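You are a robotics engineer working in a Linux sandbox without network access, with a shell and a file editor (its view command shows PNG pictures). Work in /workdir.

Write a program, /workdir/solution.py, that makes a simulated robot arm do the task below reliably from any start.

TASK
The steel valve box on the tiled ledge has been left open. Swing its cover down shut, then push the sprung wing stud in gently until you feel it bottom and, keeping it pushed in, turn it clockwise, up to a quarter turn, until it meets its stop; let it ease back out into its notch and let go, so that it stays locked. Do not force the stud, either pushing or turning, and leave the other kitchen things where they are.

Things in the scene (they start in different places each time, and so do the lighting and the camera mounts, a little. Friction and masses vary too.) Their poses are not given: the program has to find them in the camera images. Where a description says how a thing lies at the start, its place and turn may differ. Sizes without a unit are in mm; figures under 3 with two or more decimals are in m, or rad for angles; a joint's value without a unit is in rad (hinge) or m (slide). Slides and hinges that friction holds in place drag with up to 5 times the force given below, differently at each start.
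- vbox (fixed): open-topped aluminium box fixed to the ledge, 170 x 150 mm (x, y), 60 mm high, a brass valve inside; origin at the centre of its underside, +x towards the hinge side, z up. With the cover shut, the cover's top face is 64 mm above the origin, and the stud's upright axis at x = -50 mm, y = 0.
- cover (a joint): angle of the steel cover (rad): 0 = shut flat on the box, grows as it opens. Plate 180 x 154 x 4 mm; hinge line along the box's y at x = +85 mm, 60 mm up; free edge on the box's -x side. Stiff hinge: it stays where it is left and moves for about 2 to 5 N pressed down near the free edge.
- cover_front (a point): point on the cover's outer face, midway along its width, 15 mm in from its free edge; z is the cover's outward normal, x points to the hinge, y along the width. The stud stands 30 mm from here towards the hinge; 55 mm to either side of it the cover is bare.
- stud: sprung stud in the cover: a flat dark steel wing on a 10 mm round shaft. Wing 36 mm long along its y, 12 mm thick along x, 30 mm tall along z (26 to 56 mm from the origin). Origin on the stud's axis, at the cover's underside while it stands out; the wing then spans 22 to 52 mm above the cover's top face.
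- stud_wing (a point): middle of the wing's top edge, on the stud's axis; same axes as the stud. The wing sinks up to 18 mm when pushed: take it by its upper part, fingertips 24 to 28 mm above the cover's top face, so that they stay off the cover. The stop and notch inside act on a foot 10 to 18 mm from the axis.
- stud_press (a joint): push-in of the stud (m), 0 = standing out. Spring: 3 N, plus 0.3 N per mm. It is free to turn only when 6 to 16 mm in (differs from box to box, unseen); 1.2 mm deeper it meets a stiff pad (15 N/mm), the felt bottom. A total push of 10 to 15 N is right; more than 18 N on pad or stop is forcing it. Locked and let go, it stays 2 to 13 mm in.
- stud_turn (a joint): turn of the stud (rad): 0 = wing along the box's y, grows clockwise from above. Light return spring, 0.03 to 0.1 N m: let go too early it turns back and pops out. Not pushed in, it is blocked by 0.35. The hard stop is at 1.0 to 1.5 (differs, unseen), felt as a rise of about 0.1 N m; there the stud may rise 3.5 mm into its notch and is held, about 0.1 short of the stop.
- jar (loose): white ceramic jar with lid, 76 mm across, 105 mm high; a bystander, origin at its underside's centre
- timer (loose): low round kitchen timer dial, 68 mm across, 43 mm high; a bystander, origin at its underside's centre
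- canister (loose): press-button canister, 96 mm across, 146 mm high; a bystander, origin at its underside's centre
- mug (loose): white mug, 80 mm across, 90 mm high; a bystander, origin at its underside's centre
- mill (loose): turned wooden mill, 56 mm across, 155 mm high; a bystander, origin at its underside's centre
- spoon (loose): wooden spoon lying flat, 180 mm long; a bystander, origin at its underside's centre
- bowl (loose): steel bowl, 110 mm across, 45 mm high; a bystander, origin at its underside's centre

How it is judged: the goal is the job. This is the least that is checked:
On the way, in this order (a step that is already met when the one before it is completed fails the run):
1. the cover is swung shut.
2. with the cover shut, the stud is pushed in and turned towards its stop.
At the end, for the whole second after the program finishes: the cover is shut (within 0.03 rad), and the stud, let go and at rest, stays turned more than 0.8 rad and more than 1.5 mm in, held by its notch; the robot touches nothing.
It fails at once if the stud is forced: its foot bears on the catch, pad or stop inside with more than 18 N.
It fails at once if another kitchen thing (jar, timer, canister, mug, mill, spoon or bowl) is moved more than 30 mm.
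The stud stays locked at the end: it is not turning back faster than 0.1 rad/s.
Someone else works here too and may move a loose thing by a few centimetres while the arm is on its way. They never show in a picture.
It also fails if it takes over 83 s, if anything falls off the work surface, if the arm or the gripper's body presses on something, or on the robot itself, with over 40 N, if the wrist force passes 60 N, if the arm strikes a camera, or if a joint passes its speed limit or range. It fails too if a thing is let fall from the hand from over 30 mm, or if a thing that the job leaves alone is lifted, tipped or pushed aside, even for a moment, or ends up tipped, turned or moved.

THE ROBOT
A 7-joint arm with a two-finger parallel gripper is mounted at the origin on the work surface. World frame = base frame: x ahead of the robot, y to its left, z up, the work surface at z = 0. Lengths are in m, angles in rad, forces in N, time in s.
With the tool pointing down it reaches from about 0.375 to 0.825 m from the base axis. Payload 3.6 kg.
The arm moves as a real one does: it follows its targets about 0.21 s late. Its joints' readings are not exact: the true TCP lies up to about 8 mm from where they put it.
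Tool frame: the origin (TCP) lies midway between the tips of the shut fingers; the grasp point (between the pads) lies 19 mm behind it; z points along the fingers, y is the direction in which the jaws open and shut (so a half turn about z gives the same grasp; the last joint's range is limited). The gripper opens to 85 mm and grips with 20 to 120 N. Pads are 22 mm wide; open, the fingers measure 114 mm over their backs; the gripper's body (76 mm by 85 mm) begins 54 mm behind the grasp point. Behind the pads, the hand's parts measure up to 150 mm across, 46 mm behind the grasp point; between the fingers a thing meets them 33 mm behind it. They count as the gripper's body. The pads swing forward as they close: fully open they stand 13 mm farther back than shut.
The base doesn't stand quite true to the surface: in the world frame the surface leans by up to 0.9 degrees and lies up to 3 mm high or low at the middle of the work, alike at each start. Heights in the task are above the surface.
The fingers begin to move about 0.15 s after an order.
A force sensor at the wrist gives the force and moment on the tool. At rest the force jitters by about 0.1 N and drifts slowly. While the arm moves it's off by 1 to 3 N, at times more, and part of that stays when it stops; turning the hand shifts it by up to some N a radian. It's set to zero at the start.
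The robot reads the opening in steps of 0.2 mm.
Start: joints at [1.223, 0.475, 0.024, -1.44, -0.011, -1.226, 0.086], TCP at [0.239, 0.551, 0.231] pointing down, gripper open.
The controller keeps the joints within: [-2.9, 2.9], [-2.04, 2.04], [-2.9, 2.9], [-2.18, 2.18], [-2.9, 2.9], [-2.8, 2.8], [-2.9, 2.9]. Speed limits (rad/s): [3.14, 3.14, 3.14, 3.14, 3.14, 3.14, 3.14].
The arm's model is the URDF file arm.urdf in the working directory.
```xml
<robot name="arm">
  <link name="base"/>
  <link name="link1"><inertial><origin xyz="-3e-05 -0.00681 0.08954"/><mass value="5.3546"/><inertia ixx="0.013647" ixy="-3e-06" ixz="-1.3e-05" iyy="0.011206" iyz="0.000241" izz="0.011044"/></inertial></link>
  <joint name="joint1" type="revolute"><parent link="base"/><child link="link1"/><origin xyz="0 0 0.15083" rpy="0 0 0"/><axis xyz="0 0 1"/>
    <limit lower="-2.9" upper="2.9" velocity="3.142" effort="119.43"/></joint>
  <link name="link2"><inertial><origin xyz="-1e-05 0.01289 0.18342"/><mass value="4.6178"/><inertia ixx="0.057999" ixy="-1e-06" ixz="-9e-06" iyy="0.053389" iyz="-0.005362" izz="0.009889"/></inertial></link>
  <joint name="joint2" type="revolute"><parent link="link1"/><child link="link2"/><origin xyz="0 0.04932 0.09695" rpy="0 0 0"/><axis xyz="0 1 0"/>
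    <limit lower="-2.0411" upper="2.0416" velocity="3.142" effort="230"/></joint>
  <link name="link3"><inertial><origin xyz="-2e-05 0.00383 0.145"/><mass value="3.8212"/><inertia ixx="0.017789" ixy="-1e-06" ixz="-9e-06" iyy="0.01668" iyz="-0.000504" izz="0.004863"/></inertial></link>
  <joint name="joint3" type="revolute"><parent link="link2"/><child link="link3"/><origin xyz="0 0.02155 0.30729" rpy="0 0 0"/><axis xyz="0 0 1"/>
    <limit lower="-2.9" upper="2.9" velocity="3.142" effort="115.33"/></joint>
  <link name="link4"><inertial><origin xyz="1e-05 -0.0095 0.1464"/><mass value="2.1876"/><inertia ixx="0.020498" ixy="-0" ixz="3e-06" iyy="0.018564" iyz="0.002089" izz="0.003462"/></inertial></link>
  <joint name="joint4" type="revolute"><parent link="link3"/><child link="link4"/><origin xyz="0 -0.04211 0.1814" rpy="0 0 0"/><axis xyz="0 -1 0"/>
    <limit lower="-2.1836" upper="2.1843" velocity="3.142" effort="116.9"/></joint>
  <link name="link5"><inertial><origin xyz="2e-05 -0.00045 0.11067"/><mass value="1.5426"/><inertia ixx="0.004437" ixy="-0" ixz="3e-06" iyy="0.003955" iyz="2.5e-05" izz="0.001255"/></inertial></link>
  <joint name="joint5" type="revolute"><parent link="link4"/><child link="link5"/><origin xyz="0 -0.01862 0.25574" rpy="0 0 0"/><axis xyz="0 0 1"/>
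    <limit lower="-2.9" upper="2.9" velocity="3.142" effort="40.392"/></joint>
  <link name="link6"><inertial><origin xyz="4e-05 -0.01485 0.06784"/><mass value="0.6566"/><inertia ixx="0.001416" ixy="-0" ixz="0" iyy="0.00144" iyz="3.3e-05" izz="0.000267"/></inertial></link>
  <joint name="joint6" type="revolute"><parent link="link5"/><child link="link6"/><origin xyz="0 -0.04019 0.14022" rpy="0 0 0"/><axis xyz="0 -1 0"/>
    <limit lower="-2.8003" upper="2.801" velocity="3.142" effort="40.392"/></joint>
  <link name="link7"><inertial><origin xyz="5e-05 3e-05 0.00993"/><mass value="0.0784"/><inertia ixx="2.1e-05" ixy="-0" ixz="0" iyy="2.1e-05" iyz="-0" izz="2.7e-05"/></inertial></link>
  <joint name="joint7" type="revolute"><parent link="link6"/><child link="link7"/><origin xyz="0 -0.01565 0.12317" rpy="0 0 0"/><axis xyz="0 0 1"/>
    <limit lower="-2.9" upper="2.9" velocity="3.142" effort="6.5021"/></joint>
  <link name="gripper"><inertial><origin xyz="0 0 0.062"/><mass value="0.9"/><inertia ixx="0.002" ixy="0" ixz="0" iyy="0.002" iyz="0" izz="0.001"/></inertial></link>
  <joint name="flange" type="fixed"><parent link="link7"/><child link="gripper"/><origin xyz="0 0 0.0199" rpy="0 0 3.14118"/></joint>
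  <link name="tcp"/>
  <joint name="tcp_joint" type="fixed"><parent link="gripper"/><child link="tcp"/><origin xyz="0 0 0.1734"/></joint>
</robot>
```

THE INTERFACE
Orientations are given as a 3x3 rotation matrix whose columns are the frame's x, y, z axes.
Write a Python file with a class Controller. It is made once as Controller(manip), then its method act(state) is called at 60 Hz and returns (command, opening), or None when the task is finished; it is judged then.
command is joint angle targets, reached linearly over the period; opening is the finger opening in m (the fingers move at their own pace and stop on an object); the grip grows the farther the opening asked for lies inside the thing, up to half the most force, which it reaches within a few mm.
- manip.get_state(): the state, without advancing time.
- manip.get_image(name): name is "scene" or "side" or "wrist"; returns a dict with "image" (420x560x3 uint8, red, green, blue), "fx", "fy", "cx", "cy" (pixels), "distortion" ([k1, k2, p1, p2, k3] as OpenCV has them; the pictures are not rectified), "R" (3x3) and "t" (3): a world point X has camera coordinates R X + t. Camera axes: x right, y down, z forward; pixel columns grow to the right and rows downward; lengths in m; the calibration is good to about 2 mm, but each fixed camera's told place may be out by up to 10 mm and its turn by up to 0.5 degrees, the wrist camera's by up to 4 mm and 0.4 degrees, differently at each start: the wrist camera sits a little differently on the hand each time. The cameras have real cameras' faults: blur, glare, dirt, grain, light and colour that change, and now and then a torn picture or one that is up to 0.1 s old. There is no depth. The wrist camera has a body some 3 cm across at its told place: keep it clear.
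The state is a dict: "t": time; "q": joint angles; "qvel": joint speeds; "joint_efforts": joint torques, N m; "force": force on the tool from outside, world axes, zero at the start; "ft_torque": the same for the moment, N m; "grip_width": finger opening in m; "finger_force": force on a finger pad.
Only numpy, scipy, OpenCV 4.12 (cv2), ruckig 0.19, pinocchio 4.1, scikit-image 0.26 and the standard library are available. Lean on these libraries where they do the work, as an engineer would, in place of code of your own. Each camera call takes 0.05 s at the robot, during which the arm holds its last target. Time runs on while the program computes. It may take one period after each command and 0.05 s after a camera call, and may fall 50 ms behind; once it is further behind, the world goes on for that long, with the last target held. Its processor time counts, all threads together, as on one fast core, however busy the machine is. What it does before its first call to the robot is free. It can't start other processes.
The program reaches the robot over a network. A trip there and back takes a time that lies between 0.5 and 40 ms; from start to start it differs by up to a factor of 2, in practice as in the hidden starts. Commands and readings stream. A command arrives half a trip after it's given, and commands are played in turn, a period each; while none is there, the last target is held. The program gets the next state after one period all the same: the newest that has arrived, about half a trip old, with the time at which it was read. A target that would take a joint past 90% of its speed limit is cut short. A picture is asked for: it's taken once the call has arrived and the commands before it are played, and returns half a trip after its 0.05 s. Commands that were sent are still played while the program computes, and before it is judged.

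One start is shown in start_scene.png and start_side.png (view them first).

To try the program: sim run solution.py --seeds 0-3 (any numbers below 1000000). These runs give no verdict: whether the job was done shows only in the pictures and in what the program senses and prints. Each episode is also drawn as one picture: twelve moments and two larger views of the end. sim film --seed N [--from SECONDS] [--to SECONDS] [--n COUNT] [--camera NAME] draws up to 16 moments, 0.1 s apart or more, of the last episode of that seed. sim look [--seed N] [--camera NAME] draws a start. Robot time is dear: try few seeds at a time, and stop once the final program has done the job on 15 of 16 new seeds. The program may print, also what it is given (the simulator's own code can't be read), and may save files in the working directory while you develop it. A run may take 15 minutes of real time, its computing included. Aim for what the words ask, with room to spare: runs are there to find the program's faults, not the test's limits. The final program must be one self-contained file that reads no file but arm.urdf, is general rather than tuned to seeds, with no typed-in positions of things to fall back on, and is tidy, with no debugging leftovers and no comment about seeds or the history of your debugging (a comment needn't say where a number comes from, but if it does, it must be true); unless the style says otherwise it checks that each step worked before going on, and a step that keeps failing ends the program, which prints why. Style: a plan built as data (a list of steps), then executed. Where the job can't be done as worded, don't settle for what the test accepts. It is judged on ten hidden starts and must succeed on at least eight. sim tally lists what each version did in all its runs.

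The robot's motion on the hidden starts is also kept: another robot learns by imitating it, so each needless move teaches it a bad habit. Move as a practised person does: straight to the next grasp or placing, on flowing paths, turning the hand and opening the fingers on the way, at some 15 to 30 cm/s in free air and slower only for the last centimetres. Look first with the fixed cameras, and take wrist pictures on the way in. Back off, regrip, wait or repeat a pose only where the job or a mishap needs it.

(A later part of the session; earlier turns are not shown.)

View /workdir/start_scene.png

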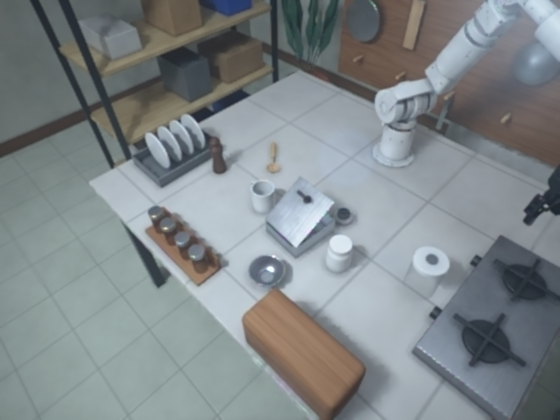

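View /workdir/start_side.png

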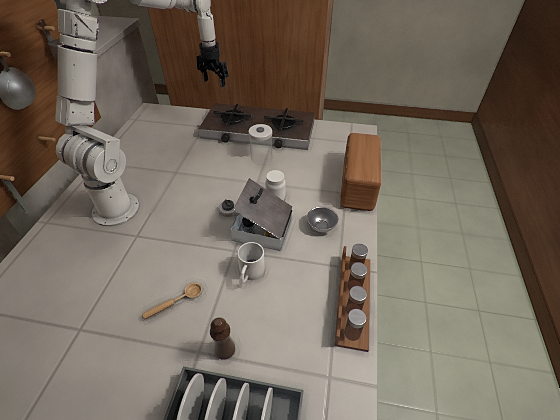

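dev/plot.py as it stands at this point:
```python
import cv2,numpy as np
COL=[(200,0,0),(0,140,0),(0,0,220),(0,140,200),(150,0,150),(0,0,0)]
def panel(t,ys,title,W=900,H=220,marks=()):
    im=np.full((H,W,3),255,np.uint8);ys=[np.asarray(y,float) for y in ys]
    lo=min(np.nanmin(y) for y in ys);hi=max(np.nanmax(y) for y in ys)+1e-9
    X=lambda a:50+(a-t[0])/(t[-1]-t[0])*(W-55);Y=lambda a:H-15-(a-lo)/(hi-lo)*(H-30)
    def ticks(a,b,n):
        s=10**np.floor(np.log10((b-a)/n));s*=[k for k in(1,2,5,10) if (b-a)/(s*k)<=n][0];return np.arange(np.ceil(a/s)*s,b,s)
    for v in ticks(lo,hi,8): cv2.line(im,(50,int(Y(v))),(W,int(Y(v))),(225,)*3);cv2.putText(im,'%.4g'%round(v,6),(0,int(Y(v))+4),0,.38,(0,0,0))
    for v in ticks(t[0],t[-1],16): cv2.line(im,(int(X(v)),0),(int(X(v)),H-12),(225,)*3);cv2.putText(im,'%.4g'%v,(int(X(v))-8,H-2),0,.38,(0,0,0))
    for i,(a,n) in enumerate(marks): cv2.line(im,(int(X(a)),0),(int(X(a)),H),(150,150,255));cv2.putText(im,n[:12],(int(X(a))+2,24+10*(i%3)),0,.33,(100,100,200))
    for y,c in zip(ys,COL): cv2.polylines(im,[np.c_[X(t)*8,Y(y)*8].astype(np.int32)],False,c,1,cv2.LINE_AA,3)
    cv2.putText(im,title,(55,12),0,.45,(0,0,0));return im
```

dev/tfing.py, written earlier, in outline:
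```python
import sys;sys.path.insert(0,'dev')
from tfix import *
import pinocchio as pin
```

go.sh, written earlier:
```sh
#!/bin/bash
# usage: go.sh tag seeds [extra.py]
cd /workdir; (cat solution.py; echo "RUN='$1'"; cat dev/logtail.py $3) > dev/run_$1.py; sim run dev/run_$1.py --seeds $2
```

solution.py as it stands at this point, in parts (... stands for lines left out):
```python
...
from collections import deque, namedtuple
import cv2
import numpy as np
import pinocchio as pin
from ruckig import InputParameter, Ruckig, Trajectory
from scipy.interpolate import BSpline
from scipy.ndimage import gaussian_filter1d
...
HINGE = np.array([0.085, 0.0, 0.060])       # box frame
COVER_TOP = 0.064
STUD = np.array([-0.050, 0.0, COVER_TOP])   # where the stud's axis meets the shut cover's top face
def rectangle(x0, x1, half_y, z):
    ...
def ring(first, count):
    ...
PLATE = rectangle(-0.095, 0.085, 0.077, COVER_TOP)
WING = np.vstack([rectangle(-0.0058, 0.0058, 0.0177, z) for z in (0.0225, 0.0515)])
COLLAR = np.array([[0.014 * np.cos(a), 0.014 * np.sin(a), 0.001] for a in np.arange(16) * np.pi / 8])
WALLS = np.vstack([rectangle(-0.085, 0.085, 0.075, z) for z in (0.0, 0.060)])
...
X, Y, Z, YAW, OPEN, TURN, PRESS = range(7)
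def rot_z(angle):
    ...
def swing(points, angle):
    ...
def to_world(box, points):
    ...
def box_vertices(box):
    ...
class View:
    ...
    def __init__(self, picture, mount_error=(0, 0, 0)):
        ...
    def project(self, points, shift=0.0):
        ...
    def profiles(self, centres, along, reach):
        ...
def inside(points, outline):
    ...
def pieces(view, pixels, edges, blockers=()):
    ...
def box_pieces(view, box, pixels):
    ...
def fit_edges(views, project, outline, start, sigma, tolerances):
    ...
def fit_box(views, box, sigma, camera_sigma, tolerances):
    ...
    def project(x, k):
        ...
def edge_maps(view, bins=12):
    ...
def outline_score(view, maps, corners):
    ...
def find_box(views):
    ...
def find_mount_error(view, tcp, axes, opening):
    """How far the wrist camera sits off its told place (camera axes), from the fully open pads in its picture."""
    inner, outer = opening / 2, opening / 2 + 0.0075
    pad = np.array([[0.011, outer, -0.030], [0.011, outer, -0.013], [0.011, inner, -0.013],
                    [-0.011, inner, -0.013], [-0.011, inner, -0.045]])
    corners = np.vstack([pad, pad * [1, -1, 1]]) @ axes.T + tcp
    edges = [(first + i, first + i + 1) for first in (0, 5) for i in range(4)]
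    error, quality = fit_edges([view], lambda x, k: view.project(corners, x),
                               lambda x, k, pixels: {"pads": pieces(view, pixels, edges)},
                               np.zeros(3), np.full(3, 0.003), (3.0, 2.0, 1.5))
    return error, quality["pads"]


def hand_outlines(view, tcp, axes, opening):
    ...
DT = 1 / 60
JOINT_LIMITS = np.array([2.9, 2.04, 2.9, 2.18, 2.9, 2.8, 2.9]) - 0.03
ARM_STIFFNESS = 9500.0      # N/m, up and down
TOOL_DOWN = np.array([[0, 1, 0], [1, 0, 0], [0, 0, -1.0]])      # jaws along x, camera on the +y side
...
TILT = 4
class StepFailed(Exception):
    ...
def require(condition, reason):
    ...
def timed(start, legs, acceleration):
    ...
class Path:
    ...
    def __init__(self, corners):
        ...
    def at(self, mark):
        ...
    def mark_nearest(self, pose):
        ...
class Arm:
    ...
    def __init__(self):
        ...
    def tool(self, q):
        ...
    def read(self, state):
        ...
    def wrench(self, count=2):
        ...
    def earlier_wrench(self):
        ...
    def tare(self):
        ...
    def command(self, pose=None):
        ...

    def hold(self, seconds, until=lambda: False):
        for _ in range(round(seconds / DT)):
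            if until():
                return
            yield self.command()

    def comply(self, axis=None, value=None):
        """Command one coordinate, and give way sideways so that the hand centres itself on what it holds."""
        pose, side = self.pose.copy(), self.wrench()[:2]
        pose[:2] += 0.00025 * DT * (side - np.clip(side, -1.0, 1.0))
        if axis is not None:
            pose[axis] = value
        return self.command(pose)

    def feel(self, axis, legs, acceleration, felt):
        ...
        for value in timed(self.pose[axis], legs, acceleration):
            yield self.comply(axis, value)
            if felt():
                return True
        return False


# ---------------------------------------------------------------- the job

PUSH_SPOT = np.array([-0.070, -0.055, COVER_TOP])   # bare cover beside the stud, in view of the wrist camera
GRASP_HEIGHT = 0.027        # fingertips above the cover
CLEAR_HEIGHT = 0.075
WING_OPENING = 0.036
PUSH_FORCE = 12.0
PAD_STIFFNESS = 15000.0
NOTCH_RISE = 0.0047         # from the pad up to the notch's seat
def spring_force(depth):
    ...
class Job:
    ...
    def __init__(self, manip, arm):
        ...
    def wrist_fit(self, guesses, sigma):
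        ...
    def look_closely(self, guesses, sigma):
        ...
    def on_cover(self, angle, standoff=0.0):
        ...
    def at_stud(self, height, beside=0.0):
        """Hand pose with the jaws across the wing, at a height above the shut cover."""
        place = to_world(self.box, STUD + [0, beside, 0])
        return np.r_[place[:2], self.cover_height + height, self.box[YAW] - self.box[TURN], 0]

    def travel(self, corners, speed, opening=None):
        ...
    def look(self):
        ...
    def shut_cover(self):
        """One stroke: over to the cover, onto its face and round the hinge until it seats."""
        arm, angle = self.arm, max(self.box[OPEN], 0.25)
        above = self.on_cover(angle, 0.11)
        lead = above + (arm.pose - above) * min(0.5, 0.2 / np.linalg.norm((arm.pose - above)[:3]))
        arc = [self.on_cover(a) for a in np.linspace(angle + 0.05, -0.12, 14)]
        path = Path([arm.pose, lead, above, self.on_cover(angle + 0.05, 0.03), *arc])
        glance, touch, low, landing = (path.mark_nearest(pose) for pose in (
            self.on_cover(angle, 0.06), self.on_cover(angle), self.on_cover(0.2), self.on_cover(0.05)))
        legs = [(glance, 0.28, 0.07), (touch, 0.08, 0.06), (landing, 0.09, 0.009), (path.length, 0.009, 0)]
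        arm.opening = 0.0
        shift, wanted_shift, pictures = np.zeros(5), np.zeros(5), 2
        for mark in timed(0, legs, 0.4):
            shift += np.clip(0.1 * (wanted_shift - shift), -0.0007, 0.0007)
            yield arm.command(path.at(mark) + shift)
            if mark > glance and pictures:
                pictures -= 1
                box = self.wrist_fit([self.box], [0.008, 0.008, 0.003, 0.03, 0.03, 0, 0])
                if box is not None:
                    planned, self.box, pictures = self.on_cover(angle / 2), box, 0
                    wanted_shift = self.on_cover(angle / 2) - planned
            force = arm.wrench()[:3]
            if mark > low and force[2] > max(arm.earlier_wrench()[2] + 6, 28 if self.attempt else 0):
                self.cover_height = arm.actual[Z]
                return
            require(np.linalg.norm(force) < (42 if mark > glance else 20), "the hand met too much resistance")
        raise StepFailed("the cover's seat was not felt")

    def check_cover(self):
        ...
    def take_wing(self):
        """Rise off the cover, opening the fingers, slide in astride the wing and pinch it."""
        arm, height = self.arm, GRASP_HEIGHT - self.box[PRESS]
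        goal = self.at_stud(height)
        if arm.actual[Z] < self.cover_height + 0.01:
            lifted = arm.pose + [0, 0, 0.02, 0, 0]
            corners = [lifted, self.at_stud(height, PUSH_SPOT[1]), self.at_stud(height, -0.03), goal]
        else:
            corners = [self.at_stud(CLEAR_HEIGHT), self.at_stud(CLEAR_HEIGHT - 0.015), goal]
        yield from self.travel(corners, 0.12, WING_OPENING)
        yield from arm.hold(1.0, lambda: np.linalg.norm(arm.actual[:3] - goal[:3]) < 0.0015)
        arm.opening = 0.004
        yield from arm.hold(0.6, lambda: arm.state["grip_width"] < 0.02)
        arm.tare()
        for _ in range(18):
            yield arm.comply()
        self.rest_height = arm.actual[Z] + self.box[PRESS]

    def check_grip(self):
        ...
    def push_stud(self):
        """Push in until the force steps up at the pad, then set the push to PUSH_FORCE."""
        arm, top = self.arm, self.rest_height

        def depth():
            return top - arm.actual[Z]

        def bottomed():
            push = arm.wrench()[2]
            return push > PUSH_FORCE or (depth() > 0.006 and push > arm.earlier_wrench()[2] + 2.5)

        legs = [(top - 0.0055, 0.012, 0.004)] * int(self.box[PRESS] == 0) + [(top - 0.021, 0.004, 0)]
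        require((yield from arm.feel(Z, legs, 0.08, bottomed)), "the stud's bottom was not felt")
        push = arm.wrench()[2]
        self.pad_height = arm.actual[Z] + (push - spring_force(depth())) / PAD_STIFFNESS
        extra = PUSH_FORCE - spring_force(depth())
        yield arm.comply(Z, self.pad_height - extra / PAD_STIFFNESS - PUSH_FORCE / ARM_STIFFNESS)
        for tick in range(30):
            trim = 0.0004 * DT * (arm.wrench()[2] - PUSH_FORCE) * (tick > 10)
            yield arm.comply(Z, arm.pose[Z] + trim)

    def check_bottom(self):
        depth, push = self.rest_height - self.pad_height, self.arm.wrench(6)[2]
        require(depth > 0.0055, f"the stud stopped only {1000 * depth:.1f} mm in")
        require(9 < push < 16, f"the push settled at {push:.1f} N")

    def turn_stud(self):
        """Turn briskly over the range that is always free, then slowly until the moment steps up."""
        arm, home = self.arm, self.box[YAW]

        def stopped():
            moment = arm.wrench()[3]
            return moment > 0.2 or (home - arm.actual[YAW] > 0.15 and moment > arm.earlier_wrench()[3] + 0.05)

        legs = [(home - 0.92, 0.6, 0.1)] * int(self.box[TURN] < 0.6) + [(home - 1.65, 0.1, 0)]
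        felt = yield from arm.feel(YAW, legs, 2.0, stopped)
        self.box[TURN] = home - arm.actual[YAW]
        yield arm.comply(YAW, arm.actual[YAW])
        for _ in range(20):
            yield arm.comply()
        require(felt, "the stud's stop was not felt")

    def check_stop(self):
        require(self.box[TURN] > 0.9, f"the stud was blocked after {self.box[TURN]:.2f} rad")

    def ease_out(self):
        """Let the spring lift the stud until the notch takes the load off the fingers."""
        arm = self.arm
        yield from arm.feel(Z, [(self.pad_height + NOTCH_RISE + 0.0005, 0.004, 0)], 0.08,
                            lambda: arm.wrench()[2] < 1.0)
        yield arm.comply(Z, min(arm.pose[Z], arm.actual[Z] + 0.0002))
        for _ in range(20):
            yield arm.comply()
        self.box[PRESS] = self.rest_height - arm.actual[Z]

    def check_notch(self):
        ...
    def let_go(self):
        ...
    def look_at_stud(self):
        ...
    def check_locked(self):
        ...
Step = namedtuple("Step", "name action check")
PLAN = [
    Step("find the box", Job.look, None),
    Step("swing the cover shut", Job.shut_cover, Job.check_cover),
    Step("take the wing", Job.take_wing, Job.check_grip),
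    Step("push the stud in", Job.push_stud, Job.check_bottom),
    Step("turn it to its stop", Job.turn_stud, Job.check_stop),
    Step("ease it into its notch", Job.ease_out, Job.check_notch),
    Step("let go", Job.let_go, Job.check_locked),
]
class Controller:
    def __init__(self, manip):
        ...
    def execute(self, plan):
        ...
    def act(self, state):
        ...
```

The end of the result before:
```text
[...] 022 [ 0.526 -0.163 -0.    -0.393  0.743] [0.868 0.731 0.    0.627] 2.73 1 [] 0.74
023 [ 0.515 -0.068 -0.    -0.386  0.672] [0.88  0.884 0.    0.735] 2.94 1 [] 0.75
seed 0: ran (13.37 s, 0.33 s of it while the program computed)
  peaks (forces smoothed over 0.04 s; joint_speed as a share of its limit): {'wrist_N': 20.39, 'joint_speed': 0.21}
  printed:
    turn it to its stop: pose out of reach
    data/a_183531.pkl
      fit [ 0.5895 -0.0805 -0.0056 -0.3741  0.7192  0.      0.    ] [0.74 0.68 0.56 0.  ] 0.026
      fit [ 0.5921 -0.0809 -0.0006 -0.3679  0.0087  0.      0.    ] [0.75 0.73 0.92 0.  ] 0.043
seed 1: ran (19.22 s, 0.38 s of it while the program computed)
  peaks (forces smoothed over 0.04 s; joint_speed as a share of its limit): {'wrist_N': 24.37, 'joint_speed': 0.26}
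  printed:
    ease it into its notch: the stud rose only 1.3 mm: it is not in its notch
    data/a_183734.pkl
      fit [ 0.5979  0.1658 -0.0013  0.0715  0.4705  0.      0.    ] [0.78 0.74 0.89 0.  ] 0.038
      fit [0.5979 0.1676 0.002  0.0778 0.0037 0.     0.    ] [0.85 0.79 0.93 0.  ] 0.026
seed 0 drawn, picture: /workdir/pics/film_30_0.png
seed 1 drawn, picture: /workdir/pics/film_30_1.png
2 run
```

```bash
cd /workdir; cat > dev/pl.py <<'E'
import sys;sys.path.insert(0,'dev')
from plot import *
import pickle,glob
cols=[]
fs=sys.argv[2:]
for f in fs:
    D=pickle.load(open(f,'rb'));L=D['log'];tag=np.array([l['tag'] for l in L])
    i=[k for k in range(len(L)) if tag[k].startswith(sys.argv[1])][0];L=L[i:]
    g=lambda k:np.array([l[k] for l in L]);t=g('t');tag=g('tag')
    mk=[(t[i],tag[i]) for i in range(1,len(t)) if tag[i]!=tag[i-1]];W=1900//len(fs)
    P=lambda ys,n,**k:panel(t,ys,n,W=W,H=200,**k)
    c,x=g('cmd'),g('x')
    cols.append(np.vstack([P(g('w')[:,:3].T,f,marks=mk),P([g('w')[:,3]],'Mz'),P([c[:,2]*1000,x[:,2]*1000],'z'),P([c[:,3],x[:,3]],'yaw'),
      P(np.clip((c[:,:2]-c[-1,:2]).T*1000,-4,4),'xy'),P([g('grip_width')*1000,g('finger_force')],'grip')]))
cv2.imwrite('pics/d.png',np.hstack(cols))
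E
python3 dev/pl.py take data/a_*
```

View /workdir/pics/d.png

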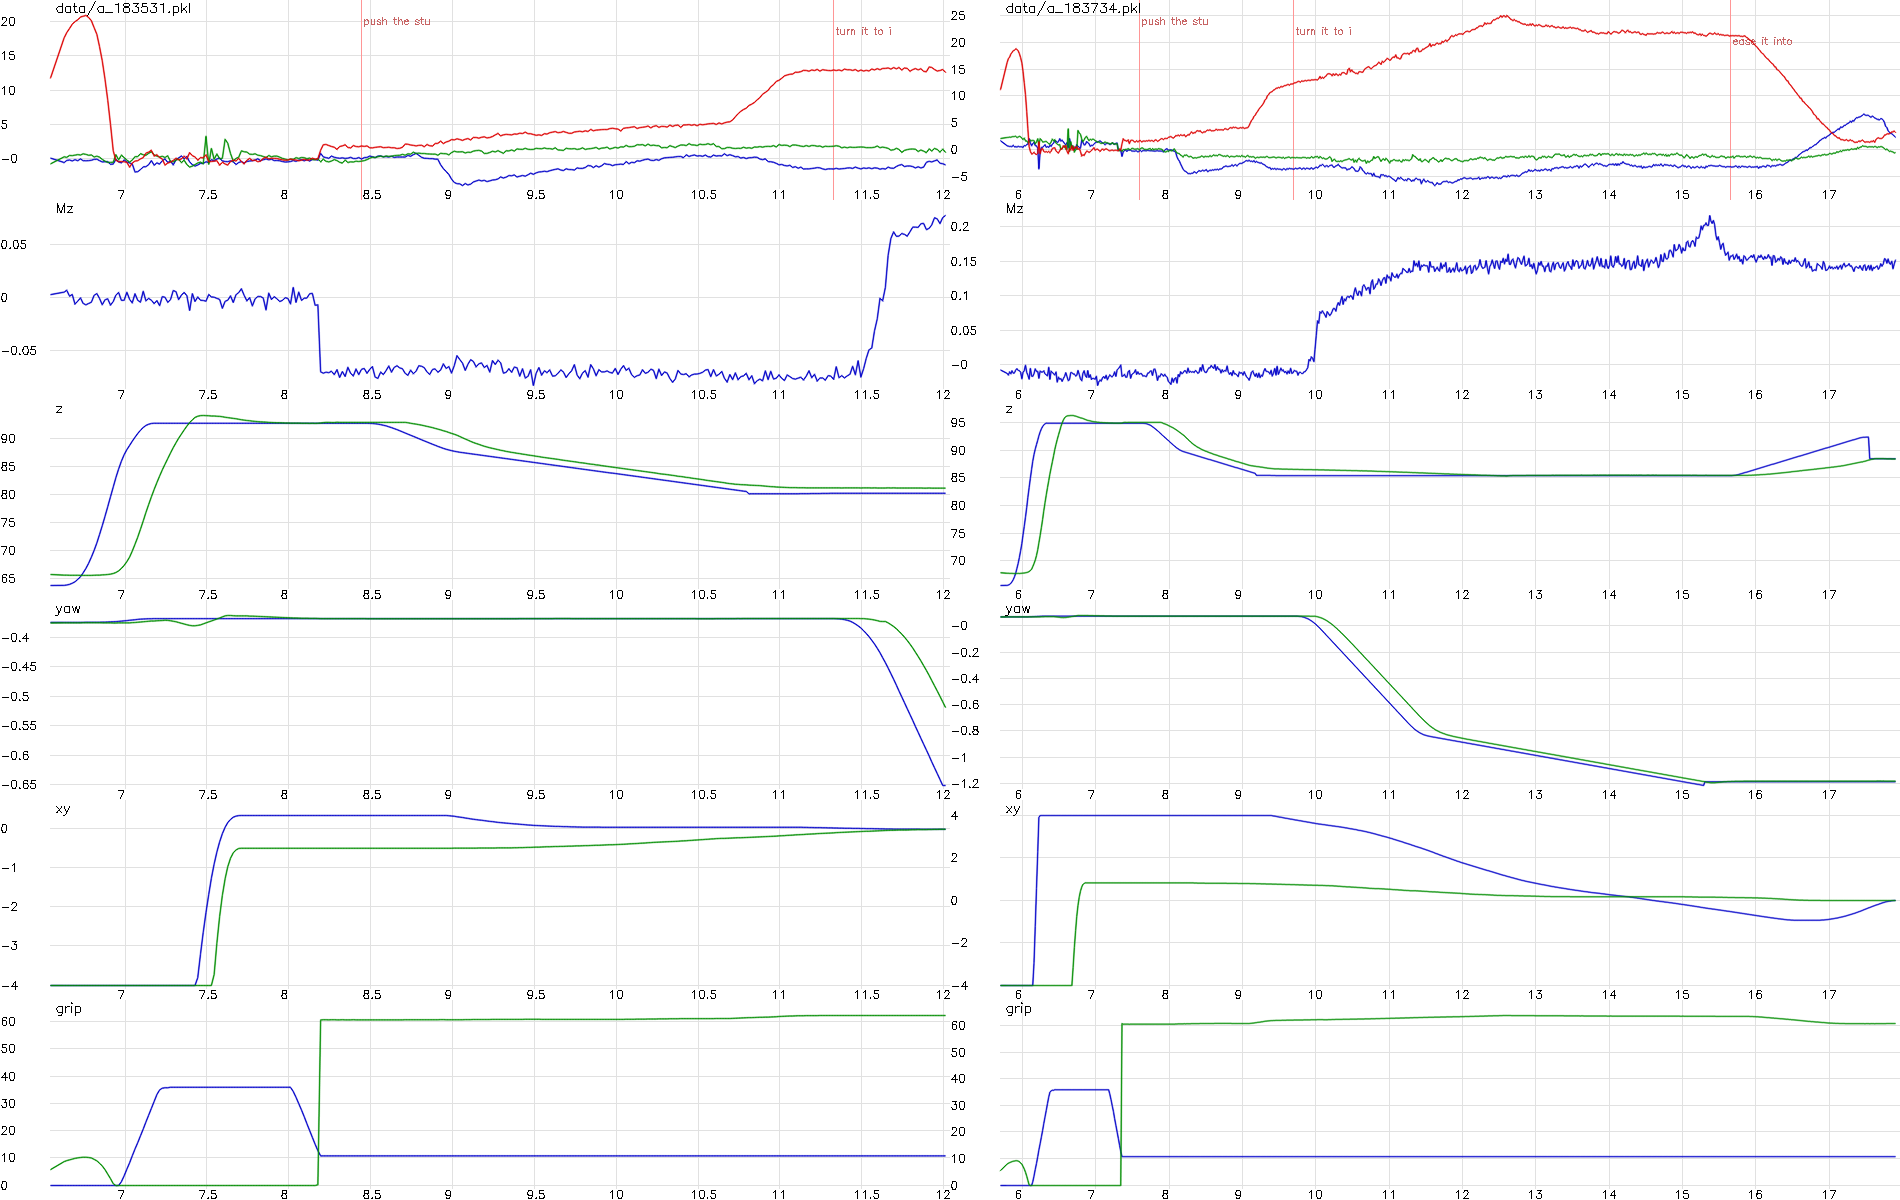

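```bash
cd /workdir; cat > dev/pl2.py <<'E'
import sys;sys.path.insert(0,'dev')
from plot import *
from tfing import fk,pin,m,D,fid
import pickle,glob
cols=[]
fs=sys.argv[2:]
for f in fs:
    L=pickle.load(open(f,'rb'))['log'];tag=np.array([l['tag'] for l in L])
    i=[k for k in range(len(L)) if tag[k].startswith(sys.argv[1])][0];L=L[i-30:]
    g=lambda k:np.array([l[k] for l in L]);t=g('t');tag=g('tag')
    mk=[(t[i],tag[i]) for i in range(1,len(t)) if tag[i]!=tag[i-1]];W=1900//len(fs)
    P=lambda ys,n,**k:panel(t,ys,n,W=W,H=200,**k)
    c,x=g('cmd'),g('x');ax=np.array([fk(q)[1][:,2] for q in g('q')])
    e=(g('qc')-g('q'))*1000
    cols.append(np.vstack([P(g('w')[:,:3].T,f,marks=mk),P(g('ft_torque').T,'M'),P(np.c_[x[:,:2]-c[0,:2],c[:,:2]-c[0,:2]].T*1000,'x y act, x y cmd'),P(ax[:,:2].T*1000,'axis mrad'),
      P(np.clip(e[:,[0,1,3,4,5]].T,-20,20),'qerr 1 2 4 5 6'),P((g('joint_efforts')-g('joint_efforts')[0])[:,[0,1,3,4,5,6]].T,'effort 1 2 4 5 6 7')]))
cv2.imwrite('pics/d.png',np.hstack(cols))
E
python3 dev/pl2.py push data/a_*
```

View /workdir/pics/d.png

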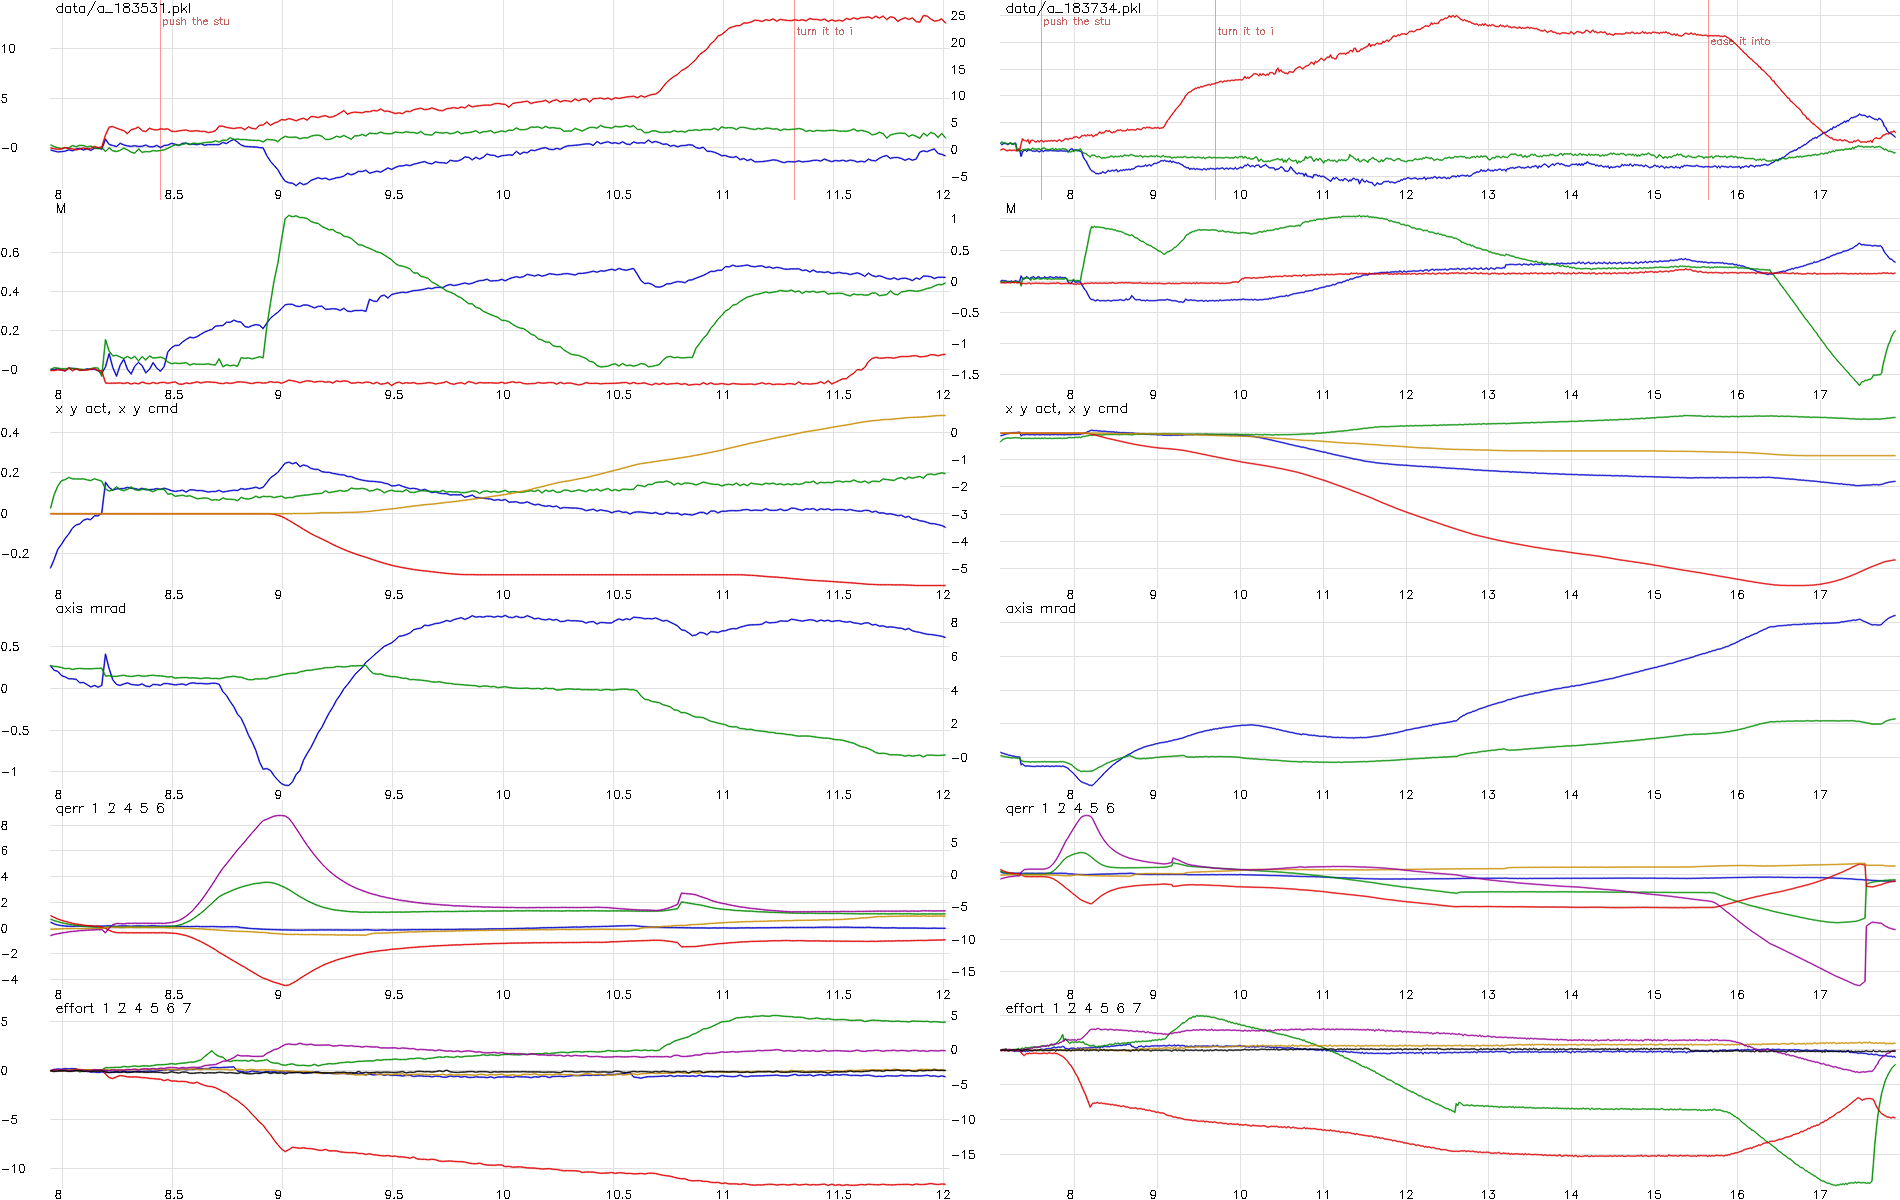

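```bash
cd /workdir; python3 - <<'E'
s=open('solution.py').read()
a=s.index('    def comply(self');b=s.index('# ---------------------------------------------------------------- the job')
s=s[:a]+'''    def set(self, axis, value):
        """Command one coordinate of the hand pose and keep the others."""
        pose = self.pose.copy()
        pose[axis] = value
        return self.command(pose)

    def feel(self, axis, legs, acceleration, felt):
        """Move one coordinate through the legs, stopping early when felt() is true. Returns whether it did."""
        for value in timed(self.pose[axis], legs, acceleration):
            yield self.set(axis, value)
            if felt():
                return True
        return False


'''+s[b:]
s=s.replace('''        for _ in range(18):
            yield arm.comply()
''','''        yield from arm.hold(0.15)
''').replace('''        for _ in range(20):
            yield arm.comply()
''','''        yield from arm.hold(0.3)
''').replace('arm.comply(','arm.set(')
a=s.index('    def turn_stud(self');b=s.index('    def check_stop')
s=s[:a]+'''    def turn_stud(self):
        """Turn briskly over the range that is always free, then slowly until the moment rises at the stop."""
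        arm, home = self.arm, self.box[YAW]
        trace = []      # (turn, moment)

        def stopped():
            push = arm.wrench(6)[2]
            arm.pose[Z] += 0.0008 * DT * (push - np.clip(push, PUSH_FORCE - 2, PUSH_FORCE + 2))
            turn, moment = home - arm.actual[YAW], arm.wrench(3)[3]
            trace.append((turn, moment))
            before = [m for t, m in trace if max(turn - 0.25, trace[0][0] + 0.04) < t < turn - 0.1]
            return moment > (np.median(before) + 0.06 if before else 0.2)

        legs = [(home - 0.95, 0.7, 0.18)] * int(self.box[TURN] < 0.6) + [(home - 1.68, 0.18, 0)]
        felt = yield from arm.feel(YAW, legs, 2.0, stopped)
        self.box[TURN] = home - arm.actual[YAW]
        yield from arm.feel(YAW, [(arm.actual[YAW] + 0.025, 2.0, 0)], 60.0, lambda: False)
        yield from arm.hold(0.3)
        require(felt, "the stud's stop was not felt")

'''+s[b:]
s=s.replace('''[(self.pad_height + NOTCH_RISE + 0.0005, 0.004, 0)], 0.08,
                            lambda: arm.wrench()[2] < 1.0)''','''[(self.pad_height + NOTCH_RISE + 0.005, 0.004, 0)], 0.08,
                            lambda: arm.wrench()[2] < -1.0)''').replace("min(arm.pose[Z], arm.actual[Z] + 0.0002)","arm.actual[Z]")
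s=s.replace("self.box[YAW] - self.box[TURN], 0]","self.box[YAW] - self.box[TURN] - 0.02, 0]")
s=s.replace("[[0.011, outer, -0.030], [0.011, outer, -0.013], [0.011, inner, -0.013],\n                    [-0.011, inner, -0.013], [-0.011, inner, -0.045]]","[[0.011, outer, -0.030], [0.011, outer, -0.014], [0.011, inner, -0.014],\n                    [-0.011, inner, -0.014], [-0.011, inner, -0.045]]")
open('solution.py','w').write(s)
E
dev/go.sh b 0-2; python3 dev/pl.py take data/b_*
```

View /workdir/pics/d.png

```text
seed 0: ran (21.22 s, 0.65 s of it while the program computed)
  peaks (forces smoothed over 0.04 s; joint_speed as a share of its limit): {'wrist_N': 18.36, 'joint_speed': 0.21}
  printed:
    done
    data/b_185605.pkl
      fit [ 0.5898 -0.0823 -0.0041 -0.3713  0.7147  0.      0.    ] [0.73 0.66 0.88 0.  ] 0.023
      fit [ 0.5919 -0.081  -0.0001 -0.3689  0.0106  0.      0.    ] [0.8  0.73 0.96 0.  ] 0.023
      fit [ 0.5917 -0.0795 -0.0006 -0.3669  0.012   1.2492  0.0063] [0.65 0.72 0.97 0.  ] 0.025
      fit [ 0.5918 -0.0794 -0.0006 -0.3682  0.0124  0.0779  0.0005] [0.66 0.29 0.98 0.  ] 0.028
seed 1: ran (18.44 s, 0.38 s of it while the program computed)
  peaks (forces smoothed over 0.04 s; joint_speed as a share of its limit): {'wrist_N': 19.01, 'joint_speed': 0.26}
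  printed:
    done
    data/b_185535.pkl
      fit [ 0.598   0.1657 -0.0007  0.0705  0.4718  0.      0.    ] [0.78 0.74 0.88 0.  ] 0.025
      fit [0.5979 0.1675 0.0024 0.077  0.0054 0.     0.    ] [0.88 0.76 0.94 0.  ] 0.017
      fit [0.5968 0.1682 0.0018 0.0781 0.0073 1.1571 0.0025] [0.9  0.86 0.95 0.  ] 0.016
      fit [ 0.5967  0.1682  0.0019  0.0778  0.0068 -0.0449 -0.0005] [0.89 0.32 0.94 0.  ] 0.016
seed 2: ran (21.26 s, 0.23 s of it while the program computed)
  peaks (forces smoothed over 0.04 s; joint_speed as a share of its limit): {'wrist_N': 24.67, 'joint_speed': 0.22}
  printed:
    done
    data/b_185591.pkl
      fit [ 0.5803 -0.0531  0.0006 -0.2573  0.4459  0.      0.    ] [0.64 0.54 0.48 0.  ] 0.015
      fit [ 0.5784 -0.0518  0.0013 -0.2616  0.0059  0.      0.    ] [0.89 0.67 0.98 0.  ] 0.023
      fit [ 0.578  -0.0515  0.0004 -0.2602  0.0061  1.0297  0.0114] [0.87 0.79 0.98 0.  ] 0.016
      fit [ 0.578  -0.0514  0.0007 -0.2622  0.0038  0.1288 -0.0006] [0.87 0.22 0.95 0.  ] 0.016
seed 0 drawn, picture: /workdir/pics/film_33_0.png
seed 1 drawn, picture: /workdir/pics/film_33_1.png
seed 2 drawn, picture: /workdir/pics/film_33_2.png
3 run
```

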